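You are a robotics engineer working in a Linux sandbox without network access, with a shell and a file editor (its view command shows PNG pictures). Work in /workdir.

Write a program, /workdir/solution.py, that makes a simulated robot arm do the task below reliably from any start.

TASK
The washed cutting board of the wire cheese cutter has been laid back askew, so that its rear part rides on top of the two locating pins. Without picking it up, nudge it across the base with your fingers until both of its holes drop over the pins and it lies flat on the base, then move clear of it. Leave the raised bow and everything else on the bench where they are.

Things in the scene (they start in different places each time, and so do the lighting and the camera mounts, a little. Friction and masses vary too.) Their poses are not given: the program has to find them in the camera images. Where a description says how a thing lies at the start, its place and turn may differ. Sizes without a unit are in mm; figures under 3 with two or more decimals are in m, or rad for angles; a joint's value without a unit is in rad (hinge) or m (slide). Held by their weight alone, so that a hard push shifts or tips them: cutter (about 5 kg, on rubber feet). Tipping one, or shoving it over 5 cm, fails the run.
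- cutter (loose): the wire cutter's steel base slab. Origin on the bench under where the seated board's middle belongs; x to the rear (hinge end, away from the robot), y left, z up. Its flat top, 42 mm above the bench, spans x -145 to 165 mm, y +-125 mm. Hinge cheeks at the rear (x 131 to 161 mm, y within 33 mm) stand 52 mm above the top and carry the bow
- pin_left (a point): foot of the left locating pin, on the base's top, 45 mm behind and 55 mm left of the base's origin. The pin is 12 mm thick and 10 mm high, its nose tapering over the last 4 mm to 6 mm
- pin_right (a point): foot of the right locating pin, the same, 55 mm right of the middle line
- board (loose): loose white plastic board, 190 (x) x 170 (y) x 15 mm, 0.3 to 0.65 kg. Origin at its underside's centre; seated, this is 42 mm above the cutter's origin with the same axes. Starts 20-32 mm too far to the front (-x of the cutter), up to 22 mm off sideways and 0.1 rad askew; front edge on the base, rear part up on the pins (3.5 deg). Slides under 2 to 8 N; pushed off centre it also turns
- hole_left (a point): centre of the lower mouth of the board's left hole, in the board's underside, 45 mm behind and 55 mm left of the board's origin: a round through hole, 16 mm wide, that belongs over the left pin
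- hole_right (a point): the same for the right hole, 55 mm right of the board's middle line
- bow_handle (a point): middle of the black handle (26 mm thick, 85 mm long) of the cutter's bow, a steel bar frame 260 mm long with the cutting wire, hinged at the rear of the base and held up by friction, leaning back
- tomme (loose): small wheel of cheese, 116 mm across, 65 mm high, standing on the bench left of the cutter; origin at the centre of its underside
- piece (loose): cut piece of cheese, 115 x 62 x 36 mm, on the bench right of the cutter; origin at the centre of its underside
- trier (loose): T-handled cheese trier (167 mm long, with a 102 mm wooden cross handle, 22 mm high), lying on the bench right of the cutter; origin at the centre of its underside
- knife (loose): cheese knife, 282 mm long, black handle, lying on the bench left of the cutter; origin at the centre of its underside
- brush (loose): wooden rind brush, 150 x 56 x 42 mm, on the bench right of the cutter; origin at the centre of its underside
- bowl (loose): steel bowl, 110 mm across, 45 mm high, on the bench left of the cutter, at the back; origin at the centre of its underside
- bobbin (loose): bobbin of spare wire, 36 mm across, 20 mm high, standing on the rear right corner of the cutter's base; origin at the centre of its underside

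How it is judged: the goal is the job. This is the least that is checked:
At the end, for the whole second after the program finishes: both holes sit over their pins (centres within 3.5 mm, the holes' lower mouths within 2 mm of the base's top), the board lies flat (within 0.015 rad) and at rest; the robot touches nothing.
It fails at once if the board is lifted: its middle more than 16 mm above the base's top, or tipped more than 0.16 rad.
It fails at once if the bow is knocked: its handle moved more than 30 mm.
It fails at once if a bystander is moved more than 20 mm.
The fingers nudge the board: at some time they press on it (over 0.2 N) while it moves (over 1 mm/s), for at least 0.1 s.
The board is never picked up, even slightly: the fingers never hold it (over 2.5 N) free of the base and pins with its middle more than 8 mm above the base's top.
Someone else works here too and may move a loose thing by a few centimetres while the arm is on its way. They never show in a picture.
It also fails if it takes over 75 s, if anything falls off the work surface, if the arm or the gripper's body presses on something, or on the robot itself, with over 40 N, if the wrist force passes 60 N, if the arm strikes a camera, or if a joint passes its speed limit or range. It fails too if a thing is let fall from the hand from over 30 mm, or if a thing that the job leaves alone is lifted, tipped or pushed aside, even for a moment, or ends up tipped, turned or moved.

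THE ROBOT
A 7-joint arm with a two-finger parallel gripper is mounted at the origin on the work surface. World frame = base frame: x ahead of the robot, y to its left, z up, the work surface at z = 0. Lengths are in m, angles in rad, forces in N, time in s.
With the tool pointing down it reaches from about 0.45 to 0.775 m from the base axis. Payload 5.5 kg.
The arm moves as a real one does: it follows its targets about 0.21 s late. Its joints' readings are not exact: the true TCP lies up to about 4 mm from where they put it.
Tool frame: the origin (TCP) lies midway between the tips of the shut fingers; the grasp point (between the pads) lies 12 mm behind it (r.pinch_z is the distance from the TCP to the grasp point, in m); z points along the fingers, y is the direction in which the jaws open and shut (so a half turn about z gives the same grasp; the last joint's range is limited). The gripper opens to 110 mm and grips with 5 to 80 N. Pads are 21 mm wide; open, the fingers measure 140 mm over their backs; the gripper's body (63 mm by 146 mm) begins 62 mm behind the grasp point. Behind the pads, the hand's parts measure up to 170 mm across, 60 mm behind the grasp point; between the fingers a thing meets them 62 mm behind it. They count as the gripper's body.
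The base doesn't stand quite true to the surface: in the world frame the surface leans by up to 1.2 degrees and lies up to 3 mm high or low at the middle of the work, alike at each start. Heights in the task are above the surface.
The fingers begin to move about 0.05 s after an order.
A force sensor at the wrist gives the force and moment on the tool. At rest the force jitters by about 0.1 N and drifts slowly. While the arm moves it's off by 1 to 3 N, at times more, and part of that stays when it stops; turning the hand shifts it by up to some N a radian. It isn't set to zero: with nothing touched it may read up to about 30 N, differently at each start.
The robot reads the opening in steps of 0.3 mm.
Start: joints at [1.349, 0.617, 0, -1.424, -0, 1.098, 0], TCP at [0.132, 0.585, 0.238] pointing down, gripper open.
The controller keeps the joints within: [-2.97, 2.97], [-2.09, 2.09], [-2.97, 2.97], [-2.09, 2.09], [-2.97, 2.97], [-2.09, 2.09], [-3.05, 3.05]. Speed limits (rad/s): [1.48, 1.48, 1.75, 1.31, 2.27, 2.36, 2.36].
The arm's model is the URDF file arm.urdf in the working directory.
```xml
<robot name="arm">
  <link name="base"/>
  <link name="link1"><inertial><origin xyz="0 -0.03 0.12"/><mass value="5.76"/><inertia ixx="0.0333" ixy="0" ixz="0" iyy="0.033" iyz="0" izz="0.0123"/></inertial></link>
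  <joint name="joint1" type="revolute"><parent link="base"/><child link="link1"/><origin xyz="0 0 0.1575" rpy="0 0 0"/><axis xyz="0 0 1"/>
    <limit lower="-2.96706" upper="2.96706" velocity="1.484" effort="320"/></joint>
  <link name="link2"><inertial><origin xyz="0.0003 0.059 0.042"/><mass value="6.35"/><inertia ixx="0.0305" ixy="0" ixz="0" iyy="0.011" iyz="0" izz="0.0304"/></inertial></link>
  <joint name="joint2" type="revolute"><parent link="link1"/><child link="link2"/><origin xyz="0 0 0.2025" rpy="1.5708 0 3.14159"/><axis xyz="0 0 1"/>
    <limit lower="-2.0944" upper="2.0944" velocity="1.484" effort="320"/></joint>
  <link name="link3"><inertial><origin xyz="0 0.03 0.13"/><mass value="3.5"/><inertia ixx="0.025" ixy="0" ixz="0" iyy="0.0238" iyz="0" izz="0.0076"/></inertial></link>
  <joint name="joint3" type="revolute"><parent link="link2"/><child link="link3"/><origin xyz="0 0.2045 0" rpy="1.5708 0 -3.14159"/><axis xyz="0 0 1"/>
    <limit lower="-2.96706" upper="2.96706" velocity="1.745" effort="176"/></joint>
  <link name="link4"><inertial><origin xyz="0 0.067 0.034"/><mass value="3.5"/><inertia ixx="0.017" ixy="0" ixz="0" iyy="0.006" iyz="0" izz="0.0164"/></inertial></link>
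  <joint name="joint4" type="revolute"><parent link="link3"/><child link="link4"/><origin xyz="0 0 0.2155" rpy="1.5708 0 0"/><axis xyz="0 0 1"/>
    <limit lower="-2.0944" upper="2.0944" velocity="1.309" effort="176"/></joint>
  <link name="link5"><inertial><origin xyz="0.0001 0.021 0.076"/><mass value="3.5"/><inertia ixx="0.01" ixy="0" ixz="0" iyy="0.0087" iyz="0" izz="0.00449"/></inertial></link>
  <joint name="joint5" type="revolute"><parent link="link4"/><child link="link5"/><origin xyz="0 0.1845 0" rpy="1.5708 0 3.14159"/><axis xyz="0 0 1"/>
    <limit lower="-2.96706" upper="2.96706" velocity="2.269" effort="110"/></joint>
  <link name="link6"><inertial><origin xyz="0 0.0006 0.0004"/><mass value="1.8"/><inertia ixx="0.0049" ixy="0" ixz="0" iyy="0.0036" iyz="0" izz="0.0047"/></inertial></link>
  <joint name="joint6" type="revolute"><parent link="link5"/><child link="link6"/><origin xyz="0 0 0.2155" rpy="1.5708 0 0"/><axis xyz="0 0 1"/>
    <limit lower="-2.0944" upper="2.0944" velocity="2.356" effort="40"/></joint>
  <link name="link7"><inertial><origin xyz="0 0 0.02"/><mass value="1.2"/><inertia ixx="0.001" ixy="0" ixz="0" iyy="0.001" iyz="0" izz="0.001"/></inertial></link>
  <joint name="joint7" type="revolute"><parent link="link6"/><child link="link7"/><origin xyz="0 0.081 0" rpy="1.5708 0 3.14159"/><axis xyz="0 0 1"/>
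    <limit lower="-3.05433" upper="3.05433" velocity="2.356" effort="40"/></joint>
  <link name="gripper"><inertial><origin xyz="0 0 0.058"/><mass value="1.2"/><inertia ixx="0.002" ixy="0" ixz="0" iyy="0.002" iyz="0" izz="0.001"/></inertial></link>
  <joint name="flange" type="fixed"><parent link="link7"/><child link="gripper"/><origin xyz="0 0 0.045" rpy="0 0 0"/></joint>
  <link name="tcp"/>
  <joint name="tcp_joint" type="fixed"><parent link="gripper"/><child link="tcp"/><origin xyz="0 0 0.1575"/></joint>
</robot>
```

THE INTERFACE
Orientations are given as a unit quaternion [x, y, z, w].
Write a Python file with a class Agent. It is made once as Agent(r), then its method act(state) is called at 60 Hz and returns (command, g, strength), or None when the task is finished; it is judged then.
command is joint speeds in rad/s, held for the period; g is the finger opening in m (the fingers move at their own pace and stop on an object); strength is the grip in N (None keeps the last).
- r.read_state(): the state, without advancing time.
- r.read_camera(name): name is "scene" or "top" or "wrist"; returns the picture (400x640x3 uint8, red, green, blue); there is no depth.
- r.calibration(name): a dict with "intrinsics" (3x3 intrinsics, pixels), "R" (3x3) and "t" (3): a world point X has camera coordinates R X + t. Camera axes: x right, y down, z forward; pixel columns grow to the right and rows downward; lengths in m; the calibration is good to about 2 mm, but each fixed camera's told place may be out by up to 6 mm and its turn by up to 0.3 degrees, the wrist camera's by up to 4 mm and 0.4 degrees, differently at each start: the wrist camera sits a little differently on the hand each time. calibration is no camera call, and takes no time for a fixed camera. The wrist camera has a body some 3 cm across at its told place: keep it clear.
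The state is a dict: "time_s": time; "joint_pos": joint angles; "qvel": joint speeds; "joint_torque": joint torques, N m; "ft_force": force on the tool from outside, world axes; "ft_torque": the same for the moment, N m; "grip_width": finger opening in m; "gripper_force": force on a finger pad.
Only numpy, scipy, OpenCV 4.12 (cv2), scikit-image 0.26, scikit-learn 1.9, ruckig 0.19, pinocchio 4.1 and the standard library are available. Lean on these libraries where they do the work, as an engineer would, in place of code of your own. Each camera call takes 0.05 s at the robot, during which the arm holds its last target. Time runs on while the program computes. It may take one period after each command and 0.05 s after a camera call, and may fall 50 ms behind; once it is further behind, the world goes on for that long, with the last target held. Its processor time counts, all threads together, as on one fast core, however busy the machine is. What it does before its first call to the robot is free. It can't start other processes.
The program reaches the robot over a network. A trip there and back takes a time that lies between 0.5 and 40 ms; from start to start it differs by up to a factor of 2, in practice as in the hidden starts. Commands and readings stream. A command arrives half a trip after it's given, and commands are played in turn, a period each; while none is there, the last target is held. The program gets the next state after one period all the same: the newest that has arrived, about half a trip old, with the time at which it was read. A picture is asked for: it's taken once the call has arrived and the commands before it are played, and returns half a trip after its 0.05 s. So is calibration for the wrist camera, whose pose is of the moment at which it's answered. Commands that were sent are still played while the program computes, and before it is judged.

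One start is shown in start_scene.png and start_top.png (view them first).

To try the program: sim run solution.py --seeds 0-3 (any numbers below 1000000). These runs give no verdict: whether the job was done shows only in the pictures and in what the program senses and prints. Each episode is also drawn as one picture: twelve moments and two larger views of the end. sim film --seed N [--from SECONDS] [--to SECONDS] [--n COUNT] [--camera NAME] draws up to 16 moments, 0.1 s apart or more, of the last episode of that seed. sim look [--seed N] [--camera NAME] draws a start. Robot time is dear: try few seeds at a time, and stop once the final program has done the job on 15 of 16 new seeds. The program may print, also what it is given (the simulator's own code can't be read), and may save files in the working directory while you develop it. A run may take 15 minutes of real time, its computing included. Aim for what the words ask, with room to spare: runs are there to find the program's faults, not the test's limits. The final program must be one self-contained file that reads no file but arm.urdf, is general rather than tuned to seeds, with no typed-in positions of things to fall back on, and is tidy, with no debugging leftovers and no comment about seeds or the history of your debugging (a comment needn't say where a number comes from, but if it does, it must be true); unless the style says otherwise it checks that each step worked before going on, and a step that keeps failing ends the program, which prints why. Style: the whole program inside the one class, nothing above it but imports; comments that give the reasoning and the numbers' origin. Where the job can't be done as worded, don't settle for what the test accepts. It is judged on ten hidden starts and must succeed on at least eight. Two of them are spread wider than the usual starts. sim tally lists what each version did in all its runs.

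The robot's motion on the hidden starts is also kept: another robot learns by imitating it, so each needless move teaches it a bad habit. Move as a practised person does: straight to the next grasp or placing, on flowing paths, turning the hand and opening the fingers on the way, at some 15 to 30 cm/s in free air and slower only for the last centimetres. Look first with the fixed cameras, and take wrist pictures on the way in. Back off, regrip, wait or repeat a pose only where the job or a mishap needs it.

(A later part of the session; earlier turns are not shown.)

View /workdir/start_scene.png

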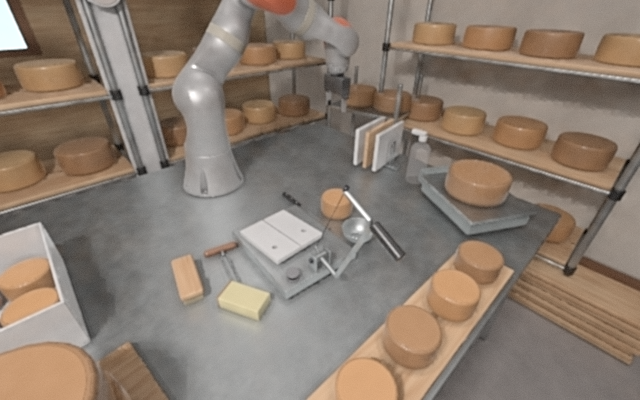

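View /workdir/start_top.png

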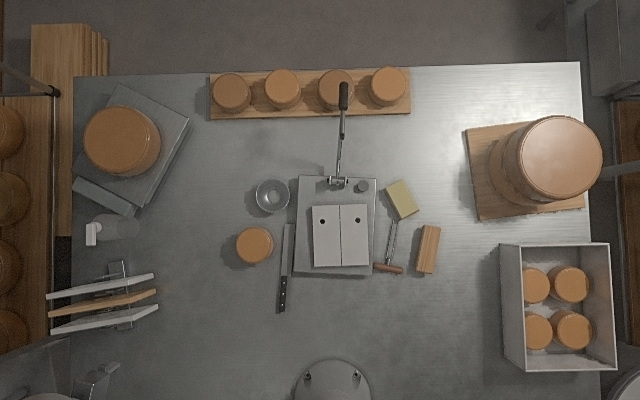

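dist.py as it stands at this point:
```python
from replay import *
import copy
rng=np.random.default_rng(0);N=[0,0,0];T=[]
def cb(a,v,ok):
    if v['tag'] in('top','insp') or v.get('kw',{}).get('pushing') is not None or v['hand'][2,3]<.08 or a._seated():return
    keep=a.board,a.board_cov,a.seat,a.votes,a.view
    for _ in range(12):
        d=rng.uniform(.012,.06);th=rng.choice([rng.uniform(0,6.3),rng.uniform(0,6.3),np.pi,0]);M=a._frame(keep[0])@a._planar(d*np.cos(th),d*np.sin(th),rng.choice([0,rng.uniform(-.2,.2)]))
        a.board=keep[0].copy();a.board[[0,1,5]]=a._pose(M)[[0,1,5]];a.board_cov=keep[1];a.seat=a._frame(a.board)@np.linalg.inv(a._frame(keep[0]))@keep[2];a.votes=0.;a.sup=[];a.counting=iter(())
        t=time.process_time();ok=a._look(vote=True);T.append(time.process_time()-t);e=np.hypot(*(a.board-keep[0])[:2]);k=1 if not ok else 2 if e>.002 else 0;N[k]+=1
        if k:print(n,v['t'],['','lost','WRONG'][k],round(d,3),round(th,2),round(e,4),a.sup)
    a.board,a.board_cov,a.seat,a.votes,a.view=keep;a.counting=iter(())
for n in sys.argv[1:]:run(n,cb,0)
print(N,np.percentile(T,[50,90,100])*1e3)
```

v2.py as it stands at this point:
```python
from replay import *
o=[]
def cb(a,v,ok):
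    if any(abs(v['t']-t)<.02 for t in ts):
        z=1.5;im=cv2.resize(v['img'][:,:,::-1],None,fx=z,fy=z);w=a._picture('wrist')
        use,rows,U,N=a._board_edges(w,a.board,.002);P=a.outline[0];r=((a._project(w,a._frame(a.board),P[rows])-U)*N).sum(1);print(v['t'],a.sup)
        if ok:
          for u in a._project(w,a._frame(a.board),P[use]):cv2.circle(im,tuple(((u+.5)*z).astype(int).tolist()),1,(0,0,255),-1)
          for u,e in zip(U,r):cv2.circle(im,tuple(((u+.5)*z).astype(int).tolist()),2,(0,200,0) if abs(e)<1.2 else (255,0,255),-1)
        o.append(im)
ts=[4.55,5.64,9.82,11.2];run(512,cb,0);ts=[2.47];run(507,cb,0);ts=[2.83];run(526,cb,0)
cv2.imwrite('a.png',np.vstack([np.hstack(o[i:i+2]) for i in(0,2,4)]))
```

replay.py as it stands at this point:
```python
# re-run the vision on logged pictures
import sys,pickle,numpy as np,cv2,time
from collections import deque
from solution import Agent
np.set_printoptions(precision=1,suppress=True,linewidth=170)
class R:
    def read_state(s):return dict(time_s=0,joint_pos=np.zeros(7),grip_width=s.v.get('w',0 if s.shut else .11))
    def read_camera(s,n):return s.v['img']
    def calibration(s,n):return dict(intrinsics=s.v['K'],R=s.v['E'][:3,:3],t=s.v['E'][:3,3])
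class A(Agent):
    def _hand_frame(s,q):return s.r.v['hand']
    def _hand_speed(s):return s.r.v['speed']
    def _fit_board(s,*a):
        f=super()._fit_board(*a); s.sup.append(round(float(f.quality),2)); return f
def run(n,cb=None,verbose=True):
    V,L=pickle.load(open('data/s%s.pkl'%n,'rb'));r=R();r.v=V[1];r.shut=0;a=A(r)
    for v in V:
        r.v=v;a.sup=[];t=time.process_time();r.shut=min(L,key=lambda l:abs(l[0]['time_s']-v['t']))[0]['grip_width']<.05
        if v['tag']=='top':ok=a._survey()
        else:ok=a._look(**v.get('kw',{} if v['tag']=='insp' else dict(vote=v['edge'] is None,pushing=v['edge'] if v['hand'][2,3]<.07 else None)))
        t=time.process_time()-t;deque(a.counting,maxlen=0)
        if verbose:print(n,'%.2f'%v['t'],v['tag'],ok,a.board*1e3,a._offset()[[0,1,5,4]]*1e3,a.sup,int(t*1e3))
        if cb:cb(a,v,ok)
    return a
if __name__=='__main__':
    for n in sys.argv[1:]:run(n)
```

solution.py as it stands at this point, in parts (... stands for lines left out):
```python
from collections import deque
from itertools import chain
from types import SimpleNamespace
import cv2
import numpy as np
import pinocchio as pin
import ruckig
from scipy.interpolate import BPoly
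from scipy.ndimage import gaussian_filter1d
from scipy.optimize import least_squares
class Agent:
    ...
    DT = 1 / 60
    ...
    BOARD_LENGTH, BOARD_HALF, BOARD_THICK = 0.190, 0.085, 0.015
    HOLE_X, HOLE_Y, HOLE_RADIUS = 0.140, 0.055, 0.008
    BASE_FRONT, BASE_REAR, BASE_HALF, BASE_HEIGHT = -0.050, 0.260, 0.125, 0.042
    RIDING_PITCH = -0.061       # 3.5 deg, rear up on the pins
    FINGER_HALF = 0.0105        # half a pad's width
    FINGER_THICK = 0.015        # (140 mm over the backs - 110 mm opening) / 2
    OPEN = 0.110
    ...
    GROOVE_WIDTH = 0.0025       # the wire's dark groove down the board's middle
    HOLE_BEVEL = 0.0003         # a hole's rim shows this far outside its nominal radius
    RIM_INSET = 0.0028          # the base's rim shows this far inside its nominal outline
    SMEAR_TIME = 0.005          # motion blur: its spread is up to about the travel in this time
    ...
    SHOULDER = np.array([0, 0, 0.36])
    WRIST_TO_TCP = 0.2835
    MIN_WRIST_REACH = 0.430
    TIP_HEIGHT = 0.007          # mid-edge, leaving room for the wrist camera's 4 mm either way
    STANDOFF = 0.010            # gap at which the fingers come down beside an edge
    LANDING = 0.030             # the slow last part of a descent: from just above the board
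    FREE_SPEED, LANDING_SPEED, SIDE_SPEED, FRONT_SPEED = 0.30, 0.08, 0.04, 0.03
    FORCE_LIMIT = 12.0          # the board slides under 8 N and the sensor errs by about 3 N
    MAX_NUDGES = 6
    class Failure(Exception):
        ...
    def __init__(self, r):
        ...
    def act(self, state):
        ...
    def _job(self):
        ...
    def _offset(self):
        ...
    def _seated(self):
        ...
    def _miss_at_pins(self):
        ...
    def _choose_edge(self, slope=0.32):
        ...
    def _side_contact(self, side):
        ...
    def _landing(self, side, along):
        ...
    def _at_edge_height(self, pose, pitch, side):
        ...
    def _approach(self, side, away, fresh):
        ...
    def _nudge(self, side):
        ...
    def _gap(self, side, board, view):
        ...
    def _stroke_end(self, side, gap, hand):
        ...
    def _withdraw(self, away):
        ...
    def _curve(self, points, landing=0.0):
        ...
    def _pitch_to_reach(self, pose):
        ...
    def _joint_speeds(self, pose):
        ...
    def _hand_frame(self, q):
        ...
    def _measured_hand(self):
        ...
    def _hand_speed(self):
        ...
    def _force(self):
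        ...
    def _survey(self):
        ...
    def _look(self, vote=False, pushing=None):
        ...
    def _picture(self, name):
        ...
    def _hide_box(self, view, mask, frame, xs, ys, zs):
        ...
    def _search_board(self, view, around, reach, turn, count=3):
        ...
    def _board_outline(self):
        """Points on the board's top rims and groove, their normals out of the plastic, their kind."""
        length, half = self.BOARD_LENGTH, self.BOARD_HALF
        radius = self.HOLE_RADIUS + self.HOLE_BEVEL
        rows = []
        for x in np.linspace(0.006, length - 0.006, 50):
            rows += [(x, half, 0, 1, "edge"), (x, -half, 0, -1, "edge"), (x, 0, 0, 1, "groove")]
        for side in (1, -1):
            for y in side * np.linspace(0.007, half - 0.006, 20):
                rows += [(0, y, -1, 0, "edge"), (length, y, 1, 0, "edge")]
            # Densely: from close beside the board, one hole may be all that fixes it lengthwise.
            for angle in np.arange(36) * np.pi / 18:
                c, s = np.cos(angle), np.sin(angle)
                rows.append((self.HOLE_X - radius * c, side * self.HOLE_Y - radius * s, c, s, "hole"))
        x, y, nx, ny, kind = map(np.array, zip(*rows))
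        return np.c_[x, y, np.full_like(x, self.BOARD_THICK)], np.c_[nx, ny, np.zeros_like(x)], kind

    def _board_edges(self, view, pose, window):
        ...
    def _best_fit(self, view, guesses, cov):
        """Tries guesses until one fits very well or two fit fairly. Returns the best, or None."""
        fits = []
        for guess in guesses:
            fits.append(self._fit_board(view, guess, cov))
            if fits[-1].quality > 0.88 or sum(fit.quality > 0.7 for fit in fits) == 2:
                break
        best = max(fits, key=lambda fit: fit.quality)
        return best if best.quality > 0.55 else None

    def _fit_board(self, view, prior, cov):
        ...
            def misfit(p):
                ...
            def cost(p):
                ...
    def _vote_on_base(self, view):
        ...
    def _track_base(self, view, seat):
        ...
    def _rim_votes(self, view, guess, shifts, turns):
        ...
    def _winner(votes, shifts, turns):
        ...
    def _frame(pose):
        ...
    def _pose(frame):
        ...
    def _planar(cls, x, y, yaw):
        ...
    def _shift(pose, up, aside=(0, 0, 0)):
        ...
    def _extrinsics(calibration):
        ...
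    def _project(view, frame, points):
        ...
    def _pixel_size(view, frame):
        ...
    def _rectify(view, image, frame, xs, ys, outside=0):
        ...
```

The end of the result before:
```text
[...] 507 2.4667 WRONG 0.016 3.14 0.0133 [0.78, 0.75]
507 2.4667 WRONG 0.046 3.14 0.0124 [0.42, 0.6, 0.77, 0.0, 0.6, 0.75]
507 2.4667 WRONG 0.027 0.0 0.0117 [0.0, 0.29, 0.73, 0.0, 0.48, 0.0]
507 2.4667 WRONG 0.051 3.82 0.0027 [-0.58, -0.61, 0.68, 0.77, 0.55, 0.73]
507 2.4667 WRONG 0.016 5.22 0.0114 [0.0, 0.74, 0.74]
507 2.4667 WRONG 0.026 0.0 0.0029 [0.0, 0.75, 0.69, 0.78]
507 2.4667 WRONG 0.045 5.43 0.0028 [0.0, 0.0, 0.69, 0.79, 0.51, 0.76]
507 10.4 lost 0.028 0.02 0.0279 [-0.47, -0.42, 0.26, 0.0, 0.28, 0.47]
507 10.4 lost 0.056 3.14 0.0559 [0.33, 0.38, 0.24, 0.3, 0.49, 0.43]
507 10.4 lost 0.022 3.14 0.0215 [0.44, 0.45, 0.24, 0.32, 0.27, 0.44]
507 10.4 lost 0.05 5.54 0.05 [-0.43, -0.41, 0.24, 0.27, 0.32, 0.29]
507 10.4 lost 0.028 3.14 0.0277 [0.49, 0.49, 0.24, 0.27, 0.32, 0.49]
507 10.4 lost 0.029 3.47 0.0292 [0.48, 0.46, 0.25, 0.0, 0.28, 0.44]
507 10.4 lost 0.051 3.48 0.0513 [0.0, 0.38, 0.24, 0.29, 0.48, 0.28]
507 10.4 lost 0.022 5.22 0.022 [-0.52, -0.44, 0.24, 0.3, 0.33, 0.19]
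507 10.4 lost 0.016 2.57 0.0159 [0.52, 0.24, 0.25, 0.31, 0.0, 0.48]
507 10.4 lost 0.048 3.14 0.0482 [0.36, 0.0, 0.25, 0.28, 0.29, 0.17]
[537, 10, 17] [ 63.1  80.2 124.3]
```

```bash
cd /workdir; export OMP_NUM_THREADS=1; python3 - <<'E'
s=open('solution.py').read()
def rep(a,b):
    global s
    assert s.count(a)==1,(s.count(a),a)
    s=s.replace(a,b)
rep('''        for side in (1, -1):
''','''        # The groove's front end counts extra: it shows which line is the board's front edge.
        rows += [(x, 0, 0, 1, "groove") for x in np.linspace(0.003, 0.008, 6)]
        for side in (1, -1):
''')
rep("fit.quality > 0.7 for","fit.quality > 0.8 for")
open('solution.py','w').write(s)
t=open('replay.py').read()
t=t.replace("        if v['tag']=='top':ok","        if v['edge'] is not None:a.votes=0.\n        if v['tag']=='top':ok")
open('replay.py','w').write(t)
E
S="0 1 2 3 4 5 6 521 530 526 504 507 512"; python3 replay.py 526; python3 dist.py $S; sed -i 's/^ts=.*/ts=[4.55,9.82];run(512,cb,0);ts=[5.01,5.33,5.84];run(526,cb,0);ts=[3.43];run(6,cb,0)/' v2.py; python3 v2.py
```

View /workdir/a.png

```text
526 0.01 top None [ 422.8   86.    41.8    1.9  -61.6 -324.9] [-20.9 -11.  -96.  -61. ] [1.0] 101
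526 2.83 vote True [ 416.5   87.5   43.8   17.9  -68.2 -342.1] [-21.4  -9.7 -88.  -61. ] [0.93] 17
526 3.19 vote True [ 416.9   88.7   43.8   20.9  -62.7 -342.8] [-21.4  -9.7 -88.  -61. ] [1.0] 17
526 3.62 vote True [ 417.    89.6   42.5   22.4  -59.7 -342.4] [-20.9  -9.6 -92.  -61. ] [1.0] 15
526 4.27 look True [ 416.8   90.3   43.2   23.5  -61.7 -338.9] [-21.3  -8.9 -88.4 -63. ] [1.0] 17
526 4.67 look True [ 417.1   90.9   43.4   25.4  -62.6 -341.7] [-21.1  -8.3 -91.1 -64.1] [1.0] 16
526 5.01 look True [ 417.1   91.1   43.6   28.8  -64.2 -343. ] [-21.2  -8.  -92.1 -66. ] [1.0] 16
526 5.33 look False [ 417.1   91.1   43.6   28.8  -64.2 -343. ] [-21.2  -8.  -92.1 -66. ] [0.95] 16
526 5.84 look False [ 417.1   91.1   43.6   28.8  -64.2 -343. ] [-21.2  -8.  -92.1 -66. ] [0.83, 0.92] 40
526 7.02 look True [ 408.5  102.9   43.6   17.4  -63.3 -242.3] [-31.9   1.4   7.9 -62.3] [-0.5, 0.91] 52
526 7.74 look True [ 409.5  101.5   43.7   12.3  -56.7 -239.3] [-30.1   0.8  11.2 -55.8] [0.99] 22
526 8.20 look True [ 409.5  101.4   44.4   11.3  -55.4 -239.6] [-29.7   1.   10.9 -54.5] [0.97] 22
526 8.59 look True [ 412.4  100.7   44.5   11.2  -54.9 -242.3] [-26.5   1.1   7.4 -54. ] [0.98] 23
526 8.99 look True [ 422.3   97.9   44.7   11.2  -56.1 -240.3] [-16.7   1.    8.6 -55.2] [0.93] 23
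526 9.80 look True [ 438.8   93.4   44.9   11.2   10.6 -241.1] [ 0.4  0.2  7.1 11.5] [1.0] 23
526 10.84 look True [ 438.4   93.4   45.    11.5    6.2 -240.7] [ 0.6 -0.   4.5  7.1] [0.93] 19
526 12.65 insp True [ 438.5   95.1   44.9   13.6    7.7 -243.1] [ 0.2  0.7 -0.9  8.6] [0.95] 19
530 2.7 WRONG 0.029 0.28 0.0026 [0.0, 0.0, 0.28, 0.51, 0.47, 0.81]
530 2.7 WRONG 0.02 0.0 0.0026 [0.0, 0.81, 0.31, 0.48, 0.49, 0.81]
507 2.4667 WRONG 0.031 0.91 0.003 [0.0, 0.82, 0.66, 0.76, 0.35, 0.75]
507 2.4667 WRONG 0.057 3.14 0.0115 [-0.65, 0.2, 0.71, 0.0, 0.39, 0.26]
507 2.4667 WRONG 0.046 3.14 0.0027 [0.33, 0.45, 0.74, 0.0, 0.45, 0.77]
507 2.4667 WRONG 0.027 0.0 0.0117 [0.0, 0.09, 0.72, 0.0, 0.38, 0.0]
507 2.4667 WRONG 0.051 3.82 0.0027 [-0.67, -0.7, 0.55, 0.78, 0.39, 0.74]
507 2.4667 WRONG 0.045 5.43 0.0028 [0.0, 0.0, 0.71, 0.8, 0.4, 0.77]
[640, 0, 8] [ 65.   77.5 122.6]
4.55 [0.67, 0.67]
9.825 [0.92]
5.0083 [1.0]
5.3333 [0.95]
5.8417 [0.83, 0.92]
3.4333 [0.82, 0.86]
```

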